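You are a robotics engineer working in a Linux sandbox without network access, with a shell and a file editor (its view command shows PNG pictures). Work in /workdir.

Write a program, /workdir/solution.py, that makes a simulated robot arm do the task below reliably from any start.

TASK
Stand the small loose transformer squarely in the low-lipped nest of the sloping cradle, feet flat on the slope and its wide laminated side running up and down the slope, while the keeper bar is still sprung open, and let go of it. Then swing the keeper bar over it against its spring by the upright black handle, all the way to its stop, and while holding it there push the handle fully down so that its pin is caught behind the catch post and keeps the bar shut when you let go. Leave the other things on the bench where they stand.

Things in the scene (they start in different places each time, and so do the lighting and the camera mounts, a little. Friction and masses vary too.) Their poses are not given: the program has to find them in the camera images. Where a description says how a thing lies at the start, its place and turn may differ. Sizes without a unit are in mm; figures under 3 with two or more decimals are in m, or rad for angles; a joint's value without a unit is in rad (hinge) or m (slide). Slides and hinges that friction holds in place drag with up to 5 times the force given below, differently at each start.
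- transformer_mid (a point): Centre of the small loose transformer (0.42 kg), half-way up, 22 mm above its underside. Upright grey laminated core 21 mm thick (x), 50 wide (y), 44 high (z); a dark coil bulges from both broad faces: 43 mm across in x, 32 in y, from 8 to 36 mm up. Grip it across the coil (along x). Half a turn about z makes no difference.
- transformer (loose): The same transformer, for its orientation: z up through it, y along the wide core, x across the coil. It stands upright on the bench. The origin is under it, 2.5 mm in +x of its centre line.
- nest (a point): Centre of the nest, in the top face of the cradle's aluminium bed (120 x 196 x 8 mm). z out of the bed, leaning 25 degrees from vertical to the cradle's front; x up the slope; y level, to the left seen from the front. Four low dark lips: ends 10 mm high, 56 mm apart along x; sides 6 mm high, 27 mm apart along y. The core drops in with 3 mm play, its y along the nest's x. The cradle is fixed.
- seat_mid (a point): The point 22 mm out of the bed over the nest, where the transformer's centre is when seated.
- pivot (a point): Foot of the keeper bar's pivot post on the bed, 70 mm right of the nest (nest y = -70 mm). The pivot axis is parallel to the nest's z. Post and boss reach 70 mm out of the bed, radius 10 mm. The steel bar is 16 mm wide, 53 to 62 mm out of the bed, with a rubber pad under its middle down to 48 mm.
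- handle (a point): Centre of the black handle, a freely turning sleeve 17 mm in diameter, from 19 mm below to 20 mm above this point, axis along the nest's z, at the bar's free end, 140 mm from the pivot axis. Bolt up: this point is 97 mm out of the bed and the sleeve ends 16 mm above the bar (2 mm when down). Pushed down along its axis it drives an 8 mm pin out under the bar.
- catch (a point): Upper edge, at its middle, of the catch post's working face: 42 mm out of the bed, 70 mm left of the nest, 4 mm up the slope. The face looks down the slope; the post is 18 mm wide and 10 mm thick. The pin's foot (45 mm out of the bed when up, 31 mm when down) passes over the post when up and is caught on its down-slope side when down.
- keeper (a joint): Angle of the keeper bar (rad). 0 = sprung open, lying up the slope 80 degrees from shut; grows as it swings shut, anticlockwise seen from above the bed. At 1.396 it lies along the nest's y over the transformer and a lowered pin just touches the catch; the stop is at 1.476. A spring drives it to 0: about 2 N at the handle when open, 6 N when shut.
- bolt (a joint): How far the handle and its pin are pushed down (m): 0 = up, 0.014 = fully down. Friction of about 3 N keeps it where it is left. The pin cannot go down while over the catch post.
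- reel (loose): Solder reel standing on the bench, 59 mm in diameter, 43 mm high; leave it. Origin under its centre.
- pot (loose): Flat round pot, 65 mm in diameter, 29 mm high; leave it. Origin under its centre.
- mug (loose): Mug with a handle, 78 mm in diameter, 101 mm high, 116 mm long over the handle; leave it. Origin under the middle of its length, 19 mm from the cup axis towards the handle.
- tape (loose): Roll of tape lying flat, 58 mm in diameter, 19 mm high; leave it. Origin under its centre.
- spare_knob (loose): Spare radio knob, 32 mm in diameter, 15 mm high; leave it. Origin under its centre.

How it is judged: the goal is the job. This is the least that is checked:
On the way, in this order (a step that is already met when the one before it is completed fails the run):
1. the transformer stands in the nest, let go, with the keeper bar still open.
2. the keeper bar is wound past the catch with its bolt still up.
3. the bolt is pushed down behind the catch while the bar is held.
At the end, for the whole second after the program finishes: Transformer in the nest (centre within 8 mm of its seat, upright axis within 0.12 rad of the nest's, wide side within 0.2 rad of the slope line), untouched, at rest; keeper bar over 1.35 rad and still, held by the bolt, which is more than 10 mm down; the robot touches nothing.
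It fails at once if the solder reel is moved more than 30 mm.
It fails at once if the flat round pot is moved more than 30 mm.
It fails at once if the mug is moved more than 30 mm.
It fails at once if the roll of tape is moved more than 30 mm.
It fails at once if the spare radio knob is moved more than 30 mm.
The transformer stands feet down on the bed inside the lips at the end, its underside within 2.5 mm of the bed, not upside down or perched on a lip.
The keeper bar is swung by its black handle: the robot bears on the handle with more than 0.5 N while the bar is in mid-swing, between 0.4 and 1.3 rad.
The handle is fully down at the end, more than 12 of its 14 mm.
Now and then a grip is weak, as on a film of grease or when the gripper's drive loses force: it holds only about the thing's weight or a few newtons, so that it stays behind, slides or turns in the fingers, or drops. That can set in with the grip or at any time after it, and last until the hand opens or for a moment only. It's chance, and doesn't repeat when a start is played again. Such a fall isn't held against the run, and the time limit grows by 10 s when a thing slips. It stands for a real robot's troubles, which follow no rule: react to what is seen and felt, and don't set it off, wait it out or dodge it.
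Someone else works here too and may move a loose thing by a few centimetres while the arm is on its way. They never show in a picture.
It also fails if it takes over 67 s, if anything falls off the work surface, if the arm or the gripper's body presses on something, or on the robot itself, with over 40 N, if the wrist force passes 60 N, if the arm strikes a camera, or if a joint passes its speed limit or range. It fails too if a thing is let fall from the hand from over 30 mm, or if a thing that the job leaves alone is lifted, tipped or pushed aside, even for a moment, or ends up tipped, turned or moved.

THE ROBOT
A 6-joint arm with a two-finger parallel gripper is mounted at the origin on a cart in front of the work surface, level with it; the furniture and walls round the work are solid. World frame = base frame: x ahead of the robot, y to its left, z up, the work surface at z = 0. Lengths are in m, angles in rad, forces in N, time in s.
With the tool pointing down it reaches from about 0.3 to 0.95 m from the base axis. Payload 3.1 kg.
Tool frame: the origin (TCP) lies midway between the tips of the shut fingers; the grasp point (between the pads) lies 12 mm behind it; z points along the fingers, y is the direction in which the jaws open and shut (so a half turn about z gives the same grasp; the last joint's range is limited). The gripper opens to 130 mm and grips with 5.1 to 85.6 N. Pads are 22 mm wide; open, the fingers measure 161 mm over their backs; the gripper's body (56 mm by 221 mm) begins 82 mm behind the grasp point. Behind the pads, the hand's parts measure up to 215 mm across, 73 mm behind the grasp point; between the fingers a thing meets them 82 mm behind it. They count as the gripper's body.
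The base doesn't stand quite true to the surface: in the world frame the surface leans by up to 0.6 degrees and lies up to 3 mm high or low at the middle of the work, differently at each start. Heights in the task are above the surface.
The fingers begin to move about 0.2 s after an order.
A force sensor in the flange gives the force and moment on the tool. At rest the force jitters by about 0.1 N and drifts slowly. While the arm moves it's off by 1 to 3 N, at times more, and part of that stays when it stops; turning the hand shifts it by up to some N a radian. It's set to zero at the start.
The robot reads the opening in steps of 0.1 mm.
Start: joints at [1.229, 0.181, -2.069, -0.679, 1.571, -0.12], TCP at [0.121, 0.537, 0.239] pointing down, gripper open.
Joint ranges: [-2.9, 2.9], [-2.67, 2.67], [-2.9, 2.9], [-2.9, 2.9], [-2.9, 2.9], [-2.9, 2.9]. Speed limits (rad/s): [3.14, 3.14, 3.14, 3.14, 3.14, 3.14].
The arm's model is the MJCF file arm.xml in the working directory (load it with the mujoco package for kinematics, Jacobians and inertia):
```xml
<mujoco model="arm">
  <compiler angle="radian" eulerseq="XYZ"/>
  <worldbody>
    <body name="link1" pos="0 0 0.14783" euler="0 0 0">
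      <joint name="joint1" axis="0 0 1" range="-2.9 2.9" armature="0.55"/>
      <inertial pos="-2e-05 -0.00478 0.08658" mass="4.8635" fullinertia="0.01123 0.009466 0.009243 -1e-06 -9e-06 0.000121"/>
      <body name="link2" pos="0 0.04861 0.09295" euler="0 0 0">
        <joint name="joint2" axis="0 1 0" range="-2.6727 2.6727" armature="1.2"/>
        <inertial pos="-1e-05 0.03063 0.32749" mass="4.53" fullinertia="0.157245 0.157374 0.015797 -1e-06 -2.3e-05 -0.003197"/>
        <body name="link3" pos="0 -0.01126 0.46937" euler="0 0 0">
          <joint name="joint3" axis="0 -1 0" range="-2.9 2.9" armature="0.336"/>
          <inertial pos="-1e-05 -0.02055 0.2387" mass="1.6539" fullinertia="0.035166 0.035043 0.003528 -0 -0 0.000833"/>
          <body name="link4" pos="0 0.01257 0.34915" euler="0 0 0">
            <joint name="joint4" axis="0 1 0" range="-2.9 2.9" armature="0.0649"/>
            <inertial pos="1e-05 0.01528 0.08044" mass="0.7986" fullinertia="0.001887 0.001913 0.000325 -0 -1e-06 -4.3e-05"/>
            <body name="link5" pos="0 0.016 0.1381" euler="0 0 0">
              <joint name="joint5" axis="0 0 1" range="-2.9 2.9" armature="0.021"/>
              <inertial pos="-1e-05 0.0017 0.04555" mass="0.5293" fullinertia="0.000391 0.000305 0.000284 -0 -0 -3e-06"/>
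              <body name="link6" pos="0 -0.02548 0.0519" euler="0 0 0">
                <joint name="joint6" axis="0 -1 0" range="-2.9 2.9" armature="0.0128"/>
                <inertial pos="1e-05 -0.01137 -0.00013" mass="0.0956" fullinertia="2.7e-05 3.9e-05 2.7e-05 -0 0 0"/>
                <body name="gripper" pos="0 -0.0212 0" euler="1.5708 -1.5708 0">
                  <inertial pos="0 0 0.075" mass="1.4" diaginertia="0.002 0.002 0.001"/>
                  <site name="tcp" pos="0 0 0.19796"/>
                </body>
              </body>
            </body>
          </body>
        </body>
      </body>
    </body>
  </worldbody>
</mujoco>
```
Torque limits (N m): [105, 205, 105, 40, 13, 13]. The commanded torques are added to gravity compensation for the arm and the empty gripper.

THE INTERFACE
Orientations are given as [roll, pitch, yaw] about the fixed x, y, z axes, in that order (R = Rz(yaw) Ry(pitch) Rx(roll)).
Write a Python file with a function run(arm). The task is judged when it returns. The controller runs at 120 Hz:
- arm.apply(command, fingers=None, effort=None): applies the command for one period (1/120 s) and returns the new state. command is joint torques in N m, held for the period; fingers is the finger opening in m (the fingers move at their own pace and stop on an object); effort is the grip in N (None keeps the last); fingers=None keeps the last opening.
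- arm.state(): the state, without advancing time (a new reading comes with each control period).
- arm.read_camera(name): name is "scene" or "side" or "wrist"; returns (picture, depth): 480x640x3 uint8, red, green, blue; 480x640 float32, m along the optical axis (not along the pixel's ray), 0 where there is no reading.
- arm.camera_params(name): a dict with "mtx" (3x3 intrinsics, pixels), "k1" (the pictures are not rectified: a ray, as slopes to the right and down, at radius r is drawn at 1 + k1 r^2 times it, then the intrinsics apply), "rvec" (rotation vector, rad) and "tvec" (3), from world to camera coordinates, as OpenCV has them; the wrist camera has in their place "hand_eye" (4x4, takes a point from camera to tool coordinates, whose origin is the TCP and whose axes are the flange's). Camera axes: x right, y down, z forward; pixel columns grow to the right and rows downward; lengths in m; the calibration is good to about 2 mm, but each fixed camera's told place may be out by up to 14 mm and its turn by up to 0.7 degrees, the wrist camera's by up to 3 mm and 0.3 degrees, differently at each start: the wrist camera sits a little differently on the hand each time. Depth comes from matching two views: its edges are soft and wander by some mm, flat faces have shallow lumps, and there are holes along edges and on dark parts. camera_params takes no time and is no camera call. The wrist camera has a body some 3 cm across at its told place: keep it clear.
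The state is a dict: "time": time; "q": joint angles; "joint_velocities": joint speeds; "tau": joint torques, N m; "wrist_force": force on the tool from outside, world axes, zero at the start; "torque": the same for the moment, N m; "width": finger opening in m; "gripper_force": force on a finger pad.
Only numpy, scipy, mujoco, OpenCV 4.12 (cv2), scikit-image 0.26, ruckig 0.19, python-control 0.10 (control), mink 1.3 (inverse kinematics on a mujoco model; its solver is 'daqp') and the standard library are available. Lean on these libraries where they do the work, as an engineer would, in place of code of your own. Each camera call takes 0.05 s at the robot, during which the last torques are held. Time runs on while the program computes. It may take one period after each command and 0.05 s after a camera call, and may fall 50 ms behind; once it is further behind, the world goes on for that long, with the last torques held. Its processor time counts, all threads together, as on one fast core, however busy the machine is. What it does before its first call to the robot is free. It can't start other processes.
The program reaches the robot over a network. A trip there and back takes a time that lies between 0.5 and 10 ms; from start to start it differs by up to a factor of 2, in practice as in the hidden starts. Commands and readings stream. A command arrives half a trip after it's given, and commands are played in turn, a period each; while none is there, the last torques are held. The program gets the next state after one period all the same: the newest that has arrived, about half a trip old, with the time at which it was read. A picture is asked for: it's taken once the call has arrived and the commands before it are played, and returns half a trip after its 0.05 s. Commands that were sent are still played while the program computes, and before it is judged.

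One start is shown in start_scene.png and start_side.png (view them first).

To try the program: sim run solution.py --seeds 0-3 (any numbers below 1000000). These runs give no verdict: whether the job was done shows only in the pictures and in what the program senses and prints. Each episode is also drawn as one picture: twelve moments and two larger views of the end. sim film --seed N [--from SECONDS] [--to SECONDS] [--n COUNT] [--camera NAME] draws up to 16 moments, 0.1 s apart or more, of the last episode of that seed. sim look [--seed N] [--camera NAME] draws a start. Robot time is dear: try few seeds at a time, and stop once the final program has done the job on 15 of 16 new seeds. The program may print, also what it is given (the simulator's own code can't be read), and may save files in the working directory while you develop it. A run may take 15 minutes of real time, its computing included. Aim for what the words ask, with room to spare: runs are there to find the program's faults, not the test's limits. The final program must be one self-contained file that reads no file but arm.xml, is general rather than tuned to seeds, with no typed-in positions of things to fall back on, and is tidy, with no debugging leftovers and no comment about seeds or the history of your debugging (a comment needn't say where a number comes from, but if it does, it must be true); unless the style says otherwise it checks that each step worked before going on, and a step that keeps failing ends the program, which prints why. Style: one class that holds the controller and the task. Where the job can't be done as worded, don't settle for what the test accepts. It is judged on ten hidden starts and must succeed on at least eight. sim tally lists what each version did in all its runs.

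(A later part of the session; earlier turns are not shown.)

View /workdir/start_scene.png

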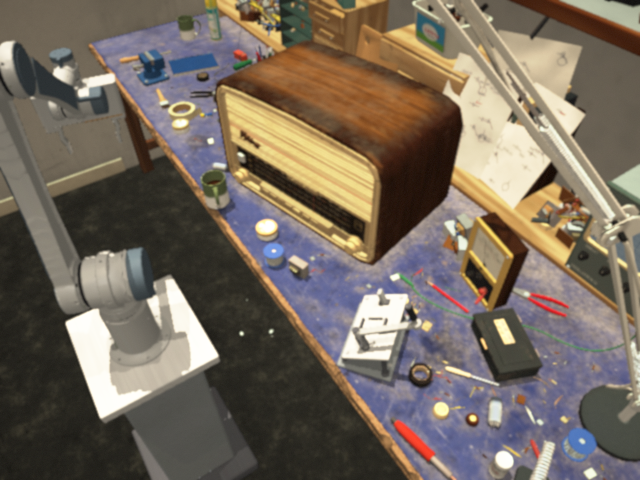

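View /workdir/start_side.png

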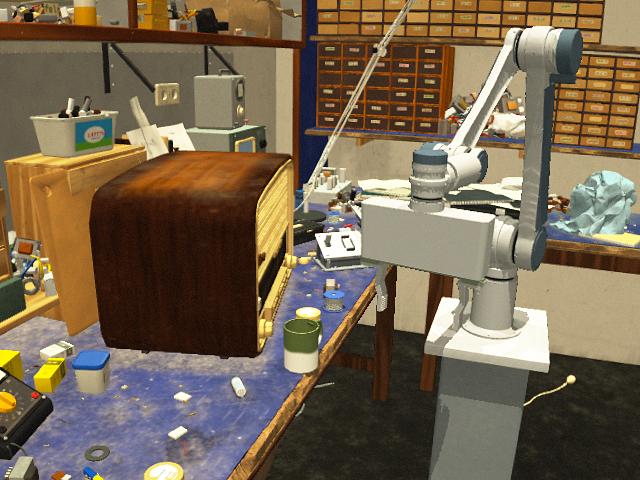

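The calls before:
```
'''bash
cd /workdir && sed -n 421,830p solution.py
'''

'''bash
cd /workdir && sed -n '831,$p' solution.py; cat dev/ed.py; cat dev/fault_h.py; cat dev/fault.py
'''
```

```text
                level = max(start[2, 3], goal[2, 3]) - 30 * MM
                vias = [shift(Z * (max(level - pose[2, 3], 0) / 2 + rise * MM) - X * back * MM) @ pose
                        for pose in (start, goal)]
            spline = self.path(vias + [goal], speed)
            if spline is None:
                continue
            slack = np.inf
            for s in np.linspace(0, spline.t[-1], int(spline.t[-1] / 0.06) + 3):
                wanted = min(self.berth, ends[0] + 0.03 * s, ends[1] + 0.03 * (spline.t[-1] - s))
                gap = self.clearance(self.tool_pose(spline(s)), opening, self.obstacles, self.held)
                slack = min(slack, gap - wanted)
                if slack < best_slack:
                    break
            if slack > -2 * MM:
                return spline
            if slack > best_slack:
                best, best_slack = spline, slack
        if best is None:
            raise RuntimeError(f"no clear way to {goal[:3, 3].round(3)}")
        return best

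    def travel(self, goal, speed=0.45, watch=None):
        """Move through free space. Returns False if `watch` cut the move short."""
        for _ in range(2):
            spline = self.route(goal, speed)
            bump = self.force_watch(18.0, memory=0.5)
            if self.follow(spline, lambda: bump() or (watch is not None and watch())):
                return True
            if watch is not None and watch():
                return False
            self.say("bumped into something; backing off")
            self.slide([shift(Z * 20 * MM - X * 20 * MM) @ self.tool_pose()], 0.1)
        raise RuntimeError("the way is blocked")

    def slide(self, poses, speed, watch=None):
        """Move in straight lines close to things. Returns False if `watch` cut the move short."""
        spline = self.path(poses, speed)
        if spline is None:
            raise RuntimeError(f"cannot reach {poses[-1][:3, 3].round(3)}")
        return self.follow(spline, watch or self.force_watch(25.0))

    def withdraw(self):
        """Draw the fingers back along themselves, or straight up where the arm cannot do that."""
        goal = self.tool_pose() @ shift(-Z * APPROACH)
        self.slide([goal if self.solve(goal) is not None else shift(Z * APPROACH) @ self.tool_pose()], 0.2)

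    # ---------------------------------------------------------------- seeing

    def camera_model(self, name):
        params = self.arm.camera_params(name)
        matrix, distortion = np.array(params["mtx"]), np.array([params["k1"], 0, 0, 0])
        pixels = np.mgrid[:480, :640][::-1].reshape(2, -1).T.astype(np.float32)
        slopes = cv2.undistortPoints(pixels[:, None], matrix, distortion).reshape(480, 640, 2)
        rays = np.dstack([slopes, np.ones((480, 640), np.float32)])
        return SimpleNamespace(params=params, matrix=matrix, rays=rays)

    def look(self, name="wrist"):
        """Take a picture and turn it into world points, without the hand and blurred edges."""
        self.rest()
        picture, depth = self.arm.read_camera(name)
        self.state = self.arm.state()
        camera, tool = self.cameras[name], self.tool_pose()
        kernel = np.ones((3, 3), np.uint8)
        spread = cv2.dilate(depth, kernel) - cv2.erode(np.where(depth > 0, depth, 99), kernel)
        valid = (depth > 0) & (spread < 12 * depth / camera.matrix[0, 0])
        in_camera = camera.rays * depth[..., None]
        hand = np.zeros_like(valid)
        if name == "wrist":
            pose = tool @ self.hand_eye
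            hand = (depth > 0) & (depth < 0.11)
            close = (depth >= 0.11) & (depth < 0.21)
            fingers = self.finger_boxes(self.state["width"]) + [HAND_BOXES[0]]
            hand[close] = boxes_distance(to_world(self.hand_eye, in_camera[close]), fingers) < 4 * MM
            hand = cv2.dilate(hand.astype(np.uint8), np.ones((7, 7), np.uint8)) > 0
        else:
            rotation = Rotation.from_rotvec(np.ravel(camera.params["rvec"])).as_matrix()
            pose = np.linalg.inv(frame(rotation, np.ravel(camera.params["tvec"])))
        valid &= ~hand
        return SimpleNamespace(camera=camera, pose=pose, tool=tool, picture=picture, depth=depth,
                               valid=valid, hand=hand, colours=picture[valid], points=to_world(pose, in_camera[valid]))

    @staticmethod
    def fit_bench(points, tolerances=(12 * MM, 4 * MM, 2 * MM)):
        ahead = points[(points[:, 0] > 0.3) & (np.hypot(points[:, 0], points[:, 1]) < 0.95)]
        centre, normal = refine_plane(ahead[::5], np.zeros(3), Z, tolerances)
        return axes(normal, X, centre)

    def remember(self, view, transformer=None):
        """Bring the map of obstacles up to date: what the view covers replaces what was there."""
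        if transformer is not None:
            self.obstacles = self.obstacles[transformer_distance(transformer, self.obstacles) > 14 * MM]
        local = to_local(view.pose, self.obstacles)
        column, row = project(view.camera, local).T
        inside = (column >= 0) & (column < 640) & (row >= 0) & (row < 480)
        pixel = row[inside], column[inside]
        covered = np.zeros(len(local), bool)
        covered[inside] = view.valid[pixel] & (local[inside, 2] < view.depth[pixel] + 10 * MM)
        self.obstacles = self.obstacles[~covered]
        self.add_to_map(view.points[::3])

    def add_to_map(self, points):
        points = points[(points[:, 0] > 0.28) & (np.linalg.norm(points, axis=1) < 1.0)]
        height = to_local(self.bench, points)[:, 2]
        self.bench_points = thin(np.vstack([self.bench_points, points[np.abs(height) < 4 * MM]]), 10 * MM)
        obstacles = thin(np.vstack([points[(height > 10 * MM) & (height < 0.6)], self.obstacles]), 6 * MM)
        if self.nest is not None:
            in_lips = box_distance(to_local(self.nest, obstacles), np.array([38, 22, 14]) * MM) < 0
            obstacles = obstacles[~in_lips]
        self.obstacles = obstacles

    def find_bed(self, points, bench, tolerance):
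        """The cradle's bed as the largest patch with its slope; x points up the slope."""
        up = bench[:3, 2]
        height = to_local(bench, points)[:, 2]
        points = points[(height > 25 * MM) & (height < 0.13) & (points[:, 0] > 0.28)
                        & (np.linalg.norm(points, axis=1) < 0.85)]
        plane = len(points) > 200 and largest_plane(
            points, 0.11, tolerance, 400, lambda normal: abs(np.arccos(normal @ up) - SLOPE) < 0.1)
        return axes(plane[1], up, plane[0]) if plane else None

    def find_nest(self, view):
        """The nest's pose from a close view: the bed's plane, then the lips' pattern within it."""
        bed = self.find_bed(view.points[::4], self.fit_bench(view.points),
                            1.5 * MM)
        if bed is None:
            return None
        local = to_local(bed, view.points)
        local = local[(np.abs(local[:, :2]).max(axis=1) < 80 * MM) & (np.abs(local[:, 2] - 5 * MM) < 9 * MM)]
        cell, edges = 0.5 * MM, np.linspace(-80 * MM, 80 * MM, 321)
        total, count = (ndimage.gaussian_filter(np.histogram2d(*local[:, :2].T, edges, weights=w)[0], 2)
                        for w in (local[:, 2] / MM, None))
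        relief = total / np.maximum(count, 0.02)
        grid = np.mgrid[-85:85, -55:55].transpose(1, 2, 0) * cell + cell / 2
        pattern = sum(np.all(np.abs(grid - centre[:2]) < half[:2], axis=2) * half[2] for centre, half in LIPS)
        pattern = ndimage.gaussian_filter(pattern / MM, 3)
        match = cv2.matchTemplate(np.float32(relief), np.float32(pattern), cv2.TM_CCOEFF_NORMED)
        if match.max() < 0.7:
            return None
        peak = np.array(ndimage.center_of_mass(np.maximum(match - match.max() + 0.05, 0)))
        return bed @ shift(np.r_[edges[0] + (peak + np.array(pattern.shape) / 2) * cell, 0])

    def over_bed(self, points):
        plan = to_local(axes(self.bench[:3, 2], self.nest[:3, 0], self.nest[:3, 3]), points)
        return (np.abs(plan[..., 0]) < 72 * MM) & (np.abs(plan[..., 1]) < 108 * MM)

    def support(self, pose):
        """The normal of what a thing at `pose` rests on."""
        return (self.nest if self.over_bed(pose[:3, 3]) else self.bench)[:3, 2]

    def ground_gap(self, pose):
        """How far the transformer's lowest corner is above the bench."""
        return self.lowest_point(pose, [(0, CORE), (0, COIL - 1 * MM)])

    def unrest(self, pose):
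        """By how much, beyond measuring error, a pose away from the cradle misses the bench."""
        return 0.0 if self.over_bed(pose[:3, 3]) else max(abs(self.ground_gap(pose) - MM) - 2.5 * MM, 0.0)

    def loose_points(self, points):
        """The points that belong to neither bench nor cradle, and their height over either."""
        height = to_local(self.bench, points)[:, 2]
        points, height = points[height > 5 * MM], height[height > 5 * MM]
        local = to_local(self.nest, points)
        over_bed = self.over_bed(points)
        bar = to_local(self.bar_frame(0.0), points) - np.array([75, 0, 85]) * MM
        cradle = (box_distance(bar, np.array([80, 13, 42]) * MM) < 4 * MM) | over_bed & (
            (local[:, 2] < 4 * MM) | (boxes_distance(local, np.vstack([LIPS, POSTS])) < 3.5 * MM))
        return points[~cradle], np.where(over_bed, local[:, 2], height)[~cradle]

    @staticmethod
    def rough_fit(points, guess, reach):
        """Pull the transformer's shape onto those of the points that are within `reach` of it."""
        points = points[transformer_distance(guess, points) < reach]
        if len(points) < 30:
            return guess
        sample = points[::len(points) // 300 + 1]
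        fit = least_squares(lambda x: transformer_distance(nudge(guess, x), sample) / MM, np.zeros(6),
                            loss="cauchy", f_scale=2.0, max_nfev=10, xtol=1e-2, ftol=1e-2)
        return nudge(guess, fit.x)

    def fine_fit(self, view, guess, steps):
        """Match a drawn depth picture of the transformer to the real one; returns pose and score."""
        centre = to_local(view.pose, guess[:3, 3])
        pixel = centre[2] / view.camera.matrix[0, 0]
        reach, stride = int(42 * MM / pixel), max(1, round(0.75 * MM / pixel))
        column, row = np.clip(project(view.camera, centre[None])[0], 0, (639, 479))
        window = np.s_[max(row - reach, 0):row + reach:stride, max(column - reach, 0):column + reach:stride]
        rays, depth = view.camera.rays[window], view.depth[window]
        far = centre[2] + 8 * MM
        usable = (depth > centre[2] - 40 * MM) & ~view.hand[window]
        seen = np.minimum(np.where(depth > 0, depth, cv2.medianBlur(depth, 5)), far)
        spread = 1 * MM + 1.5 / stride * np.hypot(*np.gradient(cv2.GaussianBlur(seen, (0, 0), 1.5)))
        # The camera shows things a little too wide across the line of sight, and with soft edges.
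        sight = to_local(guess, view.pose[:3, 3])
        swell = 1.7 * pixel * (1 - sight ** 2 / (sight @ sight))

        def draw(x):
            eye = np.float32(np.linalg.inv(nudge(guess, x)) @ view.pose)
            inverse = 1 / (np.tensordot(eye[:3, :3], rays, (1, 2)) + 1e-9)
            drawn = np.full(depth.shape, far + 15 * MM, np.float32)
            for half in (CORE + swell, COIL_SEEN + swell):
                middle = -eye[:3, 3, None, None] * inverse
                extent = np.float32(half)[:, None, None] * np.abs(inverse)
                enter, leave = (middle - extent).max(axis=0), (middle + extent).min(axis=0)
                drawn = np.where(enter < leave, np.minimum(drawn, enter), drawn)
            return np.minimum(cv2.GaussianBlur(drawn, (0, 0), max(1.7 / stride, 0.7)), far)

        def misfit(x):
            return ((draw(x) - seen) / spread)[usable]

        def slopes(x):
            return np.column_stack([(misfit(x + step) - misfit(x - step)) / 1.4 for step in 0.7 * np.eye(6)])
        x = np.zeros(6)
        for _ in range(steps):
            residual = misfit(x)
            jacobian = slopes(x)
            weighted = jacobian.T / (1 + (residual / 3) ** 2 + np.sum(jacobian ** 2, axis=1) / 20)
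            x -= np.clip(np.linalg.solve(weighted @ jacobian + np.eye(6), weighted @ residual), -2, 2)
        drawn = draw(x)
        shape = cv2.dilate(np.uint8(drawn < far), np.ones((9, 9), np.uint8)) > 0
        counted = (shape & (np.minimum(drawn, seen) < far))[usable]
        return nudge(guess, x), np.sum(np.abs(misfit(x))[counted] < 2.2) / max(counted.sum(), 600)

    def track_transformer(self, view, guess):
        """The transformer's pose if it is seen close to `guess`, otherwise None."""
        pose, score = self.fine_fit(view, guess, 5)
        points = view.points[np.linalg.norm(view.points - guess[:3, 3], axis=1) < 60 * MM]
        for reach in (8 * MM, 25 * MM):
            if score < SURE_FIT:
                again = self.fine_fit(view, self.rough_fit(self.loose_points(points)[0], guess, reach), 5)
                pose, score = max((pose, score), again, key=lambda fit: fit[1])
        return pose if score > GOOD_FIT else None

    def detect_transformer(self, view):
        """The transformer's pose, however it lies and wherever it is in the view, or None."""
        red, _, blue = view.colours[::2].T.astype(int)
        points, height = self.loose_points(view.points[::2][blue < 1.25 * red + 10])    # not the blue reel
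        tops, tall = points[(height > 33 * MM) & (height < 62 * MM)], points[height > 68 * MM]
        if len(tall):
            apart = cKDTree(thin(tall, 3 * MM)[:, :2]).query(tops[:, :2], distance_upper_bound=6 * MM)[0]
            tops = tops[np.isinf(apart)]
        guesses = []
        for top in clusters(tops, 3 * MM):
            plane = len(top) > 80 and np.ptp(top, axis=0).max() < 0.1 and largest_plane(top, 40 * MM, MM, 60)
            if not plane:
                continue
            near = points[np.linalg.norm(points - plane[0], axis=1) < 60 * MM]
            face = axes(plane[1], X + 0.01 * Y, plane[0])
            flat = to_local(face, top)
            flat = max(clusters(flat[np.abs(flat[:, 2]) < 1.5 * MM], 2.5 * MM), key=len)
            middle, _, angle = cv2.minAreaRect(np.float32(flat[:, :2] / MM))
            face = face @ shift(np.r_[middle, 0] * MM) @ turn(Z * np.radians(angle))
            sides = ((np.zeros(3), CORE[2]), (X * np.pi / 2, CORE[1]), (Y * np.pi / 2, COIL_SEEN[0]),
                     (Y * np.pi / 2, CORE[0]))
            for (side, depth), spin in itertools.product(sides, (0, np.pi / 2)):
                guess = face @ shift(-Z * depth) @ turn(Z * spin) @ turn(side)
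                guesses.append(self.rough_fit(near, guess, 8 * MM))

        def graded(guess, steps):
            pose, score = self.fine_fit(view, guess, steps)
            score -= 0.03 * min(self.unrest(pose) / MM, 4)
            return pose, score
        guesses.sort(key=lambda guess: -graded(guess, 0)[1])
        pose, score = max((graded(guess, 4) for guess in guesses[:4]), key=lambda fit: fit[1], default=(None, 0))
        return pose if score > GOOD_FIT else None

    def orient(self, view, pose, before):
        """Choose among the shape's four like poses: the bright solder tags are on +x, near the top."""
        local = to_local(pose, to_world(view.pose, view.camera.rays * view.depth[..., None]))
        coil = np.all(np.abs(local) < np.array([28, 14, 16]) * MM, axis=2) & (np.abs(local[..., 0]) > 13 * MM)
        coil &= ~view.hand
        local, (red, _, blue) = local[coil], view.picture[coil].T.astype(int)
        dark = np.median(red) if len(red) else 255
        tags = local[(np.abs(local[:, 0]) > 18.5 * MM) & (red > 1.5 * dark) & (red > blue + 25)]
        # Tags that cannot be seen are on the far side.
        x, _, z = np.median(tags, axis=0) if len(tags) > 20 else -to_local(pose, view.pose[:3, 3]) * X
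        if x < 0:
            pose = pose @ turn(Z * np.pi)
        flipped = pose @ turn(X * np.pi)
        standing = abs(pose[2, 2]) > 0.5
        if abs(z) > 5 * MM and (self.tumbled or not standing):
            return pose if z > 0 else flipped
        if standing and not self.tumbled:
            return pose if pose[2, 2] > 0 else flipped
        return min(pose, flipped, key=lambda option: angle_between(option, before) - option[:3, 2] @ before[:3, 2])

    def locate(self, view, before=None):
        """Find the transformer in a view, and bring the map up to date."""
        pose = None if before is None else self.track_transformer(view, before)
        if pose is None or self.unrest(pose) > 0:
            pose = self.detect_transformer(view)
            if pose is not None:
                self.say(f"transformer seen at {pose[:3, 3].round(3)}")
        if pose is not None:
            pose = self.orient(view, pose, np.eye(4) if before is None else before)
            if pose[2, 2] > np.cos(0.1) and not self.over_bed(pose[:3, 3]):
                pose = axes(self.bench[:3, 2], pose[:3, 0], pose[:3, 3])
        self.remember(view, pose)
        return pose

    def find_handle(self, view):
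        """The bar's angle and the height of the handle's top out of the bed, or None."""
        local = to_local(self.nest, view.points) - PIVOT
        ring = np.abs(np.hypot(local[:, 0], local[:, 1]) - BAR_LENGTH) < 11 * MM
        local = local[ring & (local[:, 0] > -30 * MM) & (local[:, 1] > 0)
                      & (np.abs(local[:, 2] - HANDLE_TOP + 5 * MM) < 14 * MM)]
        if len(local) < 60:
            return None
        top = local[local[:, 2] > np.percentile(local[:, 2], 90) - 3 * MM]
        centre = top.mean(axis=0)
        height = np.median(top[np.linalg.norm((top - centre)[:, :2], axis=1) < 7 * MM, 2])
        return BAR_SHUT - np.arctan2(centre[0], centre[1]), height

    # ---------------------------------------------------------------- survey

    def viewpoint(self, aims, distance):
        """The first free tool pose that has the attitude of an aim and its origin in full view."""
        centre = to_world(self.hand_eye, np.array([0, -0.12, 1]) * distance)
        for margin, extra, aim in itertools.product((40 * MM, 25 * MM), (0, 0.06), aims):
            pose = aim @ shift(-centre - Z * extra)
            if self.clearance(pose, self.opening, self.obstacles) > margin and self.solve(pose) is not None:
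                return pose
        raise RuntimeError(f"no free place from which to look at {aims[0][:3, 3].round(3)}")

    def view_nest(self, spins):
        """Look squarely at the bed, the camera up the slope at a spin of zero, and measure the nest."""
        asides = np.array([(0, 0, 0), (0, -40, 0), (20, -80, 0), (0, 40, 0)]) * MM
        aims = [self.nest @ shift(aside) @ turn(Y * tilt) @ turn(Z * spin) @ turn(X * np.pi)
                for tilt, aside, spin in itertools.product((0, 0.3), asides, spins)]
        for distance in (0.33, 0.38, 0.43):
            self.travel(self.viewpoint(aims, distance))
            view = self.look()
            nest = self.find_nest(view)
            if nest is not None:
                self.nest = nest
                return view, nest
        raise RuntimeError("the nest's lips are not to be made out")

    def survey(self):
        """Map the bench and measure the nest. Returns the places where the transformer may be."""
        scene = self.look("scene")
        level = np.linalg.inv(self.fit_bench(scene.points, [40 * MM, 20 * MM, 10 * MM, 5 * MM]))
        level[:2, 3] = 0
        points = to_world(level, scene.points)
        rough = self.nest = self.find_bed(points, self.bench, 4 * MM)
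        if rough is None:
            raise RuntimeError("the cradle is not in sight")
        self.add_to_map(points)

        # Two views a quarter turn apart also show how far the camera sits from its told place.
        views, nests = zip(self.view_nest((1.6, 1.9, -1.6)), self.view_nest((0.0, 0.4)))
        turned = (views[0].tool - views[1].tool)[:3, :2]
        offset = np.r_[np.linalg.lstsq(turned, (nests[1] - nests[0])[:3, 3], rcond=None)[0], 0]
        if np.linalg.norm(offset) > 9 * MM:
            raise RuntimeError("the two views of the nest disagree")
        self.hand_eye = shift(offset) @ self.hand_eye
        self.nest = shift(views[1].tool[:3, :3] @ offset) @ nests[1]
        self.bench = self.fit_bench(np.vstack([v.points for v in views]))
        self.say(f"nest at {self.nest[:3, 3].round(4)}; camera offset {(offset / MM).round(1)} mm")

        points = self.register(points, np.vstack([v.points[::10] for v in views]))
        self.obstacles, self.bench_points = np.zeros((2, 0, 3))
        self.berth = ROOMY
        self.add_to_map(points)
        for view in views:
            self.remember(view)
        return self.candidates(points, scene.colours)

    def register(self, points, close_points):
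        """Shift the scene camera's levelled points onto the wrist camera's truer ones."""
        points = points + Z * self.bench[2, 3]
        tall = thin(points[(points[:, 2] > 25 * MM) & (np.linalg.norm(points - self.nest[:3, 3], axis=1) < 0.3)], 6 * MM)
        tree = cKDTree(thin(close_points[close_points[:, 2] > 20 * MM], 3 * MM))
        move = np.zeros(3)
        for limit in np.repeat([25 * MM, 12 * MM, 7 * MM], 6):
            distance, index = tree.query(tall + move, distance_upper_bound=limit)
            paired = np.isfinite(distance)
            if paired.any():
                move[:2] += 1.8 * (tree.data[index[paired]] - tall[paired] - move).mean(axis=0)[:2]
        return points + move

    def candidates(self, points, colours):
        """Where to look: at things of about the transformer's size, the greyest first, then beside them."""
        height = to_local(self.bench, points)[:, 2]
        keep = ((height > 32 * MM) & (height < 0.2) & (points[:, 0] > 0.28)
                & (np.linalg.norm(points, axis=1) < 0.85) & ~self.over_bed(points))
        found = []
        for blob in clusters(np.c_[points, height, colours][keep], 6 * MM):
            top, (red, _, blue) = np.percentile(blob[:, 3], 90), np.median(blob[:, 4:], axis=0)
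            if len(blob) > 15 and top < 62 * MM and np.ptp(blob[:, :2], axis=0).max() < 0.16:
                oddness = (blue > red) + abs(red - 190) / 150 + abs(top - 2 * CORE[2]) / (50 * MM)
                found.append((oddness, np.median(blob[:, :3], axis=0)))
        places = [place for _, place in sorted(found, key=lambda entry: entry[0])][:3]
        return [place + Y * aside for aside in (0, 0.12) for place in places]

    def search(self, places, before=None):
        """Look at the places in turn until the transformer is seen; returns its pose."""
        self.opening = FULL_OPENING
        # Leaning back with the picture's long side ahead also shows what stands behind the place.
        attitudes = [turn(-Y * lean) @ turn(Z * yaw) @ turn(X * np.pi)
                     for lean in (0.25, 0.1, 0.4) for yaw in (-np.pi / 2, np.pi / 2, 0)]
        for place in places:
            self.travel(self.viewpoint([shift(place) @ attitude for attitude in attitudes], 0.36))
            view = self.look()
            self.bench = self.fit_bench(view.points)
            pose = self.locate(view, before)
            if pose is not None:
                return pose
        raise RuntimeError("the transformer is not to be found")

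    def search_near(self, before):
```

```text
        spot = before[:3, 3] * (1, 1, 0) + Z * CORE[2]
        return self.search([spot + Y * aside for aside in (0, -0.12, 0.12, -0.25)], before)

    # ---------------------------------------------------------------- planning a grip

    def obstacles_but(self, pose):
        return self.obstacles[transformer_distance(pose, self.obstacles) > 4 * MM]

    def grips(self, pose):
        """Ways to grip the transformer at `pose`, the plainest first."""
        upright = pose[:3, 2] @ self.support(pose) > 0.98
        now, options = self.tool_pose(), []
        for axis, sign in itertools.product(range(3), (1, -1)):
            square, across_coil = square_grip(axis, sign), axis == 0
            down = -(pose @ square)[2, :3]
            if abs(down[1]) > 0.5:
                continue
            steepest = 0.0 if upright else np.arctan2(down[0], down[2])
            pitches = [steepest + tilt for tilt in (0, 0.25, -0.25, 0.5, -0.5, 0.75, -0.75)]
            if 0.05 < abs(steepest) < 0.7:
                pitches.append(0.0)
            leans = (0, 0.08, -0.08, 0.16, -0.16, 0.25, -0.25)
            asides = (0, 6 * MM, -6 * MM) if axis != 1 else (0, 3 * MM, -3 * MM)
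            turning = 0.15 * angle_between(now, pose @ square @ turn(Y * steepest))
            for pitch, lean, aside, spare in itertools.product(pitches, leans, asides, (28 * MM, 15 * MM)):
                cost = (turning + 4 * abs(lean) + 2 * min(abs(pitch), 0.8) + abs(pitch - steepest)
                        + 0.3 * (aside != 0) + 0.3 * (spare < 20 * MM) + REGRIP_COST * (not across_coil))
                options.append(SimpleNamespace(cost=cost, across_coil=across_coil, square=square, pitch=pitch,
                                               lean=lean, aside=aside, opening=WIDTHS[axis] + spare,
                                               kind=(axis, sign, pitch, lean)))
        for grip in sorted(options, key=lambda option: option.cost):
            middle = pose @ grip.square @ turn(Y * grip.pitch) @ shift(X * grip.aside)
            grip.pose = middle @ turn(X * grip.lean) @ shift(Z * GRASP_DEPTH)
            rise = shift(Z * max(6 * MM - self.lowest_point(grip.pose, self.finger_boxes(grip.opening)), 0))
            grip.pose = rise @ grip.pose
            # Leaning jaws may or may not pull the transformer square to them.
            tools = [rise @ middle @ shift(Z * GRASP_DEPTH)] + [grip.pose] * (grip.lean != 0)
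            grip.holds = [np.linalg.inv(tool) @ pose for tool in tools]
            if rise[2, 3] < 9 * MM:
                yield grip

    def free_spots(self, pose, obstacles):
        """Places well on the bench and clear of other things: near `pose`, and far from tall things."""
        spots = (pose[:3, 3] + np.mgrid[-20:21, -12:13, :1].reshape(3, -1).T * (10 * MM, 20 * MM, 0)) * (1, 1, 0)
        spots = spots[cKDTree(obstacles[:, :2]).query(spots[:, :2], k=3)[0][:, 2] > 48 * MM]
        ring = spots[:, None, :2] + 45 * MM * np.array([(1, 0), (-1, 0), (0, 1), (0, -1)])
        on_bench = cKDTree(self.bench_points[:, :2]).query(ring)[0] < 12 * MM
        on_bench |= np.linalg.norm(ring - pose[:2, 3], axis=2) < 35 * MM
        spots = spots[on_bench.all(axis=1)]
        elbow_room = cKDTree(obstacles[obstacles[:, 2] > 0.11, :2]).query(spots[:, :2])[0]
        price = np.linalg.norm((spots - pose[:3, 3])[:, :2], axis=1) - 2.5 * np.minimum(elbow_room, 0.16)
        chosen = []
        for spot in spots[np.argsort(price)]:
            if len(chosen) < 5 and all(np.linalg.norm(spot - other) > 45 * MM for other in chosen):
                chosen.append(spot)
        return chosen

    def waystations(self, pose, obstacles):
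        """Poses on the bench for a change of grip, with their costs, the cheapest first.

        Either standing, with room for a grip across the coil; or, for a transformer that cannot be
        stood up in one go, lying with room for a slanting grip by which it can.
        """
        rests = [(0, np.eye(4), 0, 0.0)]    # cost, attitude, and the next grip's axis and slant
        if pose[2, 2] < 0.5:
            rests += [(4, turn(side * sign * np.pi / 2), axis, 0.8)
                      for axis, side in enumerate((X, Y)) for sign in (1, -1)]
        stations = []
        for spot, (cost, attitude, axis, slant), yaw in itertools.product(
                self.free_spots(pose, obstacles), rests, np.arange(12) * np.pi / 6):
            station = shift(spot) @ turn(Z * yaw) @ attitude
            station = shift(-Z * self.ground_gap(station)) @ station
            grips = [shift(Z * slant * 3 * MM) @ station @ square_grip(axis, sign) @ turn(Y * pitch)
                     @ shift(Z * GRASP_DEPTH) for sign in (1, -1) for pitch in {slant, -slant}]
            way = 4 * np.linalg.norm((spot - pose[:3, 3])[:2]) + 0.1 * angle_between(pose, station)
            if way > 0.1 and any(
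                    self.room([grip, grip @ shift(-Z * APPROACH), shift(Z * LIFT) @ grip],
                              WIDTHS[axis] + 28 * MM, obstacles) > 14 * MM for grip in grips if grip[2, 2] < 0):
                stations.append((cost + way, station))
        return sorted(stations, key=lambda entry: entry[0])

    def best_target(self, targets, holds, obstacles):
        """The cheapest (cost, pose) at which the hand can put the transformer down and leave it.

        `holds` are the poses in the hand that the transformer may turn out to have.
        """
        best = np.inf, None
        for cost, target in targets:
            if cost >= best[0]:
                break
            tools = [target @ np.linalg.inv(held) for held in holds]
            stops = [stop for tool in tools for stop in
                     (tool, shift(self.support(target) * HOVER) @ tool, tool @ shift(-Z * APPROACH))]
            gap = tools[0][2, 2] < -0.6 and self.room(stops, self.release_opening(holds[0]), obstacles)
            if gap and cost + crowding(gap) < best[0]:
                best = cost + crowding(gap), target
        return best

    @staticmethod
    def release_opening(held):
        return WIDTHS[np.argmax(np.abs(held[1, :3]))] + 15 * MM

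    def seats(self, held):
        """The two seated poses with their costs; best with a steep hand and the camera up the slope."""
        seats = [self.nest @ shift(Z * SEAT_HEIGHT) @ turn(Z * yaw) for yaw in (np.pi / 2, -np.pi / 2)]
        tools = [seat @ np.linalg.inv(held) for seat in seats]
        order = np.argsort([tool[2, 2] - 0.05 * tool[:3, 0] @ self.nest[:3, 0] for tool in tools])
        return [(0.0, seats[order[0]]), (0.5, seats[order[1]])]

    def plan_grip(self, pose):
        """The best grip together with where it takes the transformer: the nest, or a waystation."""
        obstacles = self.obstacles_but(pose)
        near = obstacles[(np.linalg.norm((obstacles - pose[:3, 3])[:, :2], axis=1) < 0.33) & (obstacles[:, 2] < 0.4)]
        best, best_cost, stations, onward = None, np.inf, None, {}
        for grip in self.grips(pose):
            if grip.cost >= best_cost:
                break
            stops = [grip.pose, grip.pose @ shift(-Z * APPROACH), shift(self.support(pose) * LIFT) @ grip.pose]
            gap = self.room(stops, grip.opening, near)
            cost = grip.cost + crowding(gap)
            if not gap or cost >= best_cost:
                continue
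            if grip.kind not in onward:
                extra, target = np.inf, None
                if grip.across_coil and abs(grip.pitch) < 0.6:
                    extra, target = self.best_target(self.seats(grip.holds[0]), grip.holds, obstacles)
                if target is None:
                    stations = self.waystations(pose, near) if stations is None else stations
                    extra, target = self.best_target(stations, grip.holds, near)
                    extra += REGRIP_COST * grip.across_coil
                onward[grip.kind] = extra, target
            extra, grip.target = onward[grip.kind]
            if cost + extra < best_cost:
                best, best_cost = grip, cost + extra
                grip.gap = gap
        if best is None:
            raise RuntimeError("there is no room to grip the transformer")
        return best

    # ---------------------------------------------------------------- the transformer

    def approach(self, pose):
        """Bring the open fingers round the transformer. Returns its pose and the grip, or no grip."""
        grip = self.plan_grip(pose)
        for _ in range(4):
            self.opening = grip.opening
            self.travel(grip.pose @ shift(-Z * APPROACH))
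            before, pose = pose, self.locate(self.look(), pose)
            if pose is None:
                return before, None
            grip.pose = pose @ np.linalg.inv(before) @ grip.pose
            if (np.linalg.norm((pose - before)[:3, 3]) < 6 * MM and angle_between(pose, before) < 0.12
                    and self.room([grip.pose], grip.opening, self.obstacles_but(pose))):
                break
            grip = self.plan_grip(pose)
        else:
            return pose, None
        if self.slide([grip.pose @ shift(-Z * 45 * MM), grip.pose], 0.09, self.force_watch(8.0)):
            seen = self.track_transformer(self.look(), pose)
            if seen is not None and np.linalg.norm((seen - pose)[:3, 3]) < 4 * MM:
                return seen, grip
        self.say("the transformer is not squarely between the fingers")
        self.withdraw()
        return pose, None

    def measure_held(self):
        """Update the transformer's pose in the hand. Returns how far it has slid; inf if unseen."""
        view = self.look()
        seen = self.track_transformer(view, view.tool @ self.held)
        if seen is None:
            return np.inf
        before, self.held = self.held, np.linalg.inv(view.tool) @ seen
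        # Closing jaws may centre and square it; sliding and turning in the plane of the pads is slip.
        turned = Rotation.from_matrix(self.held[:3, :3] @ before[:3, :3].T).as_rotvec()[1]
        slid = np.linalg.norm((self.held - before)[(0, 2), 3]) + abs(turned) * 20 * MM
        return slid

    def hand_is_empty(self):
        return self.state["width"] < 2 * CORE[0] - 5 * MM

    def let_go(self, opening):
        self.held, self.load = None, np.zeros(3)
        self.set_fingers(max(opening, min(self.state["width"] + 12 * MM, FULL_OPENING)))
        self.withdraw()

    def lift(self, pose, grip):
        """Close the fingers and lift. If the transformer slips, put it back and return False."""
        self.held = np.linalg.inv(self.tool_pose()) @ pose
        self.set_fingers(0.0)
        self.load = Z * WEIGHT
        up = self.support(pose)
        for height, speed in ((14 * MM, 0.1), (LIFT, 0.2)):
            free = self.slide([shift(up * height) @ grip.pose], speed)
            if self.hand_is_empty() or self.measure_held() > 4 * MM or self.weak_time > 0.4 or not free:
                break
        else:
            self.obstacles = self.obstacles[transformer_distance(pose, self.obstacles) > 6 * MM]
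            self.tumbled = False
            return True
        self.say("the grip on the transformer is not firm; putting it back")
        if not self.hand_is_empty():
            self.slide([grip.pose], 0.06, self.force_watch(8.0, up))
        self.let_go(grip.opening)
        return False

    def is_seated(self, pose):
        local = np.linalg.inv(self.nest) @ pose
        x, y, z = local[:3, 3]
        return (max(abs(x), abs(y)) < 5 * MM and -2 * MM < z - SEAT_HEIGHT < 3.5 * MM
                and local[2, 2] > np.cos(0.07) and abs(local[0, 0]) < 0.15)

    def put_down(self, target, start):
        """Carry the transformer to `target`, lower it to contact and let go. Returns where it was left."""
        targets = self.seats(self.held) if self.over_bed(target[:3, 3]) else [(0.0, target)]
        target = self.best_target(targets, [self.held], self.obstacles)[1]
        if target is None:
            self.say("it sits too crookedly in the hand; setting it down for another grip")
            target = self.best_target(self.waystations(start, self.obstacles), [self.held], self.obstacles)[1]
        target = start if target is None else target
        to_nest = self.is_seated(target)
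        up = self.support(target)
        carried = self.travel(shift(up * HOVER) @ target @ np.linalg.inv(self.held), 0.35, self.hand_is_empty)
        for attempt in range(3):
            if self.hand_is_empty():
                self.say("the transformer has slipped out of the hand")
                self.tumbled = not carried
                break
            self.measure_held()
            tool = target @ np.linalg.inv(self.held)
            self.slide([shift(up * 15 * MM) @ tool], 0.06)
            self.hold(0.1)
            self.slide([shift(-up * 5 * MM) @ tool], 0.025, self.force_watch(7.0, up))
            if not to_nest or self.measure_held() == np.inf or self.is_seated(self.tool_pose() @ self.held):
                break
            self.say("the transformer is caught on a lip")
            if attempt < 2:
                self.slide([shift(up * 20 * MM) @ self.tool_pose()], 0.06)
        left = self.tool_pose() @ self.held
        self.let_go(self.release_opening(self.held))
        return left

    def seat_transformer(self, places):
        pose = self.search(places)
        for _ in range(6):
            pose, grip = self.approach(pose)
            if grip is not None and self.lift(pose, grip):
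                pose = self.put_down(grip.target, pose)
            seen = self.locate(self.look(), pose)
            pose = self.search_near(pose) if seen is None else seen
            if self.is_seated(pose):
                self.say("the transformer stands in the nest")
                return
        raise RuntimeError("the transformer could not be seated")

    # ---------------------------------------------------------------- the keeper bar

    def bar_frame(self, angle):
        """Frame at the foot of the pivot with x along the bar."""
        return self.nest @ shift(PIVOT) @ turn(Z * (angle - BAR_SHUT + np.pi / 2))

    def handle_grasp(self, angle, bolt):
        """Tool pose on the handle, in the style chosen for the swing."""
        *twists, pitch = self.swing_style
        return (self.bar_frame(angle) @ shift((BAR_LENGTH, 0, HANDLE_GRIP_HEIGHT - bolt))
                @ turn(Z * np.interp(angle, (0, BAR_STOP), twists)) @ turn(X * np.pi)
                @ turn(Y * pitch) @ shift(Z * GRASP_DEPTH))

    def plan_swing(self):
        """Choose the hand's twist against the bar, open and shut, and its pitch about the jaws.

        Best is a hand square to the bed with one finger flat behind the handle.
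        """
        local = to_local(self.nest, self.obstacles) - np.array([50, 0, 30]) * MM
        gap = box_distance(local, np.array([115, 100, 100]) * MM)
        obstacles = self.obstacles[(gap > 0) & (gap < 0.3)]
        stops = [(BAR_STOP, 20 * MM), *((angle, 0) for angle in np.linspace(BAR_STOP, 0, 8)), (0, -APPROACH)]
        skews = (0, 0.35, -0.35, 0.7, -0.7)
        options = [(abs(first) + 2 * abs(last) + 4 * abs(pitch) + 0.2 * flip, (flip + first, flip + last, pitch))
                   for flip, first, last, pitch in itertools.product((0, np.pi), skews, skews,
                                                                     (0, 0.2, -0.2, 0.35, -0.35, 0.5, -0.5))]
        best, best_cost = None, np.inf
        for cost, self.swing_style in sorted(options):
            if cost >= best_cost:
                break
            poses = [self.handle_grasp(*stop) for stop in stops]
            gap = self.room([self.handle_grasp(BAR_SHUT, 0) @ shift(-Z * APPROACH), *poses], HANDLE_OPENING, obstacles)
            cost += crowding(gap - 10 * MM)
            if gap and cost < best_cost and np.abs(np.diff([self.solve(p) for p in poses], axis=0)).max() < 2:
                best, best_cost = self.swing_style, cost
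        if best is None:
            raise RuntimeError("there is no room to swing the keeper bar")
        self.swing_style = best

    def felt_keeper(self):
        """The bar's angle and the bolt's depth, were the handle where it is meant to be in the hand."""
        x, y, z = to_local(self.nest, to_world(self.tool_pose(), -Z * GRASP_DEPTH)) - PIVOT
        return BAR_SHUT - np.arctan2(x, y), HANDLE_GRIP_HEIGHT - z

    def swing(self, end, bolt, speed, watch):
        """Move the gripped handle along its arc, bearing the spring's pull."""
        def bear_spring():
            angle = self.felt_keeper()[0]
            self.load = self.bar_frame(angle)[:3, 1] * np.interp(angle, (0, BAR_SHUT), (2.0, 6.0))
            return watch()
        start = self.felt_keeper()[0]
        angles = np.linspace(start, end, int(abs(end - start) / 0.08) + 2)[1:]
        return self.slide([self.handle_grasp(a, bolt) for a in angles], speed, bear_spring)

    def read_keeper(self):
        """The bar's angle and the bolt's depth as the camera sees them, or None."""
        seen = self.find_handle(self.look())
        if seen is None:
            return None
        self.raised_top = max(self.raised_top, seen[1])
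        self.say(f"keeper at {seen[0]:.3f} rad, bolt {(self.raised_top - seen[1]) / MM:.1f} mm down")
        return seen[0], self.raised_top - seen[1]

    def grip_handle(self, angle, bolt, limit):
        """Move the open fingers round the handle and close them. Returns True if they have it."""
        if not self.slide([self.handle_grasp(angle, bolt)], 0.1, self.force_watch(limit)):
            return False
        self.set_fingers(0.0)
        return not self.handle_is_lost()

    def handle_is_lost(self):
        return self.state["width"] < HANDLE_WIDTH - 6 * MM

    def bolt_at_stop(self):
        """Press the bar on to its stop and push the handle down there. Returns what is seen after."""
        up, depth = self.nest[:3, 2], self.felt_keeper()[1]
        met = self.force_watch(8.0, -self.bar_frame(BAR_STOP)[:3, 1])
        self.swing(BAR_STOP + 0.06, depth, 0.025, lambda: met() or self.state["width"] > HANDLE_WIDTH + 5 * MM)
        seen = self.read_keeper()
        if seen is None or seen[0] < BAR_STOP - 0.025 or self.state["width"] > HANDLE_WIDTH + 3 * MM:
            return seen
        angle, depth = self.felt_keeper()
        stroke = BOLT_TRAVEL - seen[1] + 3.5 * MM
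        self.slide([self.handle_grasp(angle + 0.02, depth + push) for push in (0, stroke)], 0.025,
                   self.force_watch(33.0, up))
        return self.read_keeper()

    def wind_and_bolt(self):
        """Swing the gripped handle to the stop, push it down, and ease the bar back to where it rests."""
        if self.felt_keeper()[0] < BAR_SHUT - 0.1:
            jam = self.force_watch(30.0)
            # A slight upward pull keeps the pin above the catch post.
            self.swing(BAR_STOP - 0.06, -1.5 * MM, 0.14, lambda: jam() or self.handle_is_lost())
        for attempt in range(3):
            seen = None if self.handle_is_lost() else self.bolt_at_stop()
            if seen is None or seen[0] < BAR_SHUT - 0.1 or seen[1] > BOLT_DOWN or attempt == 2:
                break
            self.say("the handle slips; gripping it afresh with a finger still behind it")
            self.swing(BAR_STOP - 0.01, self.felt_keeper()[1], 0.05, self.force_watch(25.0))
            self.set_fingers(HANDLE_WIDTH + 10 * MM)
            if not self.grip_handle(BAR_STOP - 0.01, seen[1], 25.0):
                break
        if not self.handle_is_lost():
            caught = seen is not None and seen[1] > BOLT_TRAVEL / 2
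            self.swing(BAR_SHUT + 0.01 if caught else 0.0, self.felt_keeper()[1], 0.04 if caught else 0.1,
                       self.force_watch(18.0))

    def latch_keeper(self):
        self.plan_swing()
        self.opening = HANDLE_OPENING
        seen = None
        for _ in range(4):
            if seen is None or abs(seen[0] - self.felt_keeper()[0]) > 0.1:
                self.travel(self.handle_grasp(0.0 if seen is None else seen[0], -APPROACH))
                seen = self.read_keeper()
            if seen is None:
                raise RuntimeError("the handle is not in sight")
            if self.grip_handle(*seen, 10.0):
                self.wind_and_bolt()
            self.let_go(HANDLE_OPENING)
            seen = self.read_keeper()
            if seen is not None and seen[0] > BAR_SHUT - 0.04 and seen[1] > BOLT_DOWN:
                return
        raise RuntimeError("the keeper bar could not be latched")

    def run(self):
        try:
            self.seat_transformer(self.survey())
            self.latch_keeper()
            self.say("done")
        except RuntimeError as reason:
            self.say(f"giving up: {reason}")
        self.rest()


def run(arm):
    KeeperJob(arm).run()
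s=open('/workdir/solution.py').read()
def between(a,b,new):
    global s
    i=s.index(a);j=s.index(b,i);s=s[:i]+new+s[j:]
def rep(a,b):
    global s
    assert a in s,a
    s=s.replace(a,b)
def save():open('/workdir/solution.py','w').write(s)
import sys; sys.path.insert(0,'/workdir/dev'); sys.path.insert(0,'/workdir')
import rec, solution as S, numpy as np
class J(S.KeeperJob):
    carry=None;done=True;weak=0
    def put_down(s,*a):
        if s.carry is None:s.carry=s.state['time']
        return super().put_down(*a)
    def send(s,t):
        op,ef=s.opening,s.effort
        if s.carry is not None and not s.done:
            dt=s.state['time']-s.carry
            if dt>.45:op=.052
            if dt>.6:s.done=True;print('INJECT drop',s.state['time'],s.tool_pose()[:3,3])
        if s.swing_style is not None and s.weak<2:
            if op==0:s.weak=1;ef=5.1
            elif s.weak==1:s.weak=2
        s.state=s.arm.apply(t,fingers=op,effort=ef);s.force+=.25*(s.state['wrist_force']-s.force)
def run(arm):rec.run(arm,J)
import sys; sys.path.insert(0,'/workdir/dev'); sys.path.insert(0,'/workdir')
import rec, solution as S, numpy as np
class J(S.KeeperJob):
    carry=None;done=False;weak=0
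    def put_down(s,*a):
        if s.carry is None:s.carry=s.state['time']
        return super().put_down(*a)
    def send(s,t):
        op,ef=s.opening,s.effort
        if s.carry is not None and not s.done:
            dt=s.state['time']-s.carry
            if dt>.45:op=.052
            if dt>.6:s.done=True;print('INJECT drop',s.state['time'],s.tool_pose()[:3,3])
        if s.swing_style is not None and s.weak<2:
            if op==0:s.weak=1;ef=5.1
            elif s.weak==1:s.weak=2
        s.state=s.arm.apply(t,fingers=op,effort=ef);s.force+=.25*(s.state['wrist_force']-s.force)
def run(arm):rec.run(arm,J)
```

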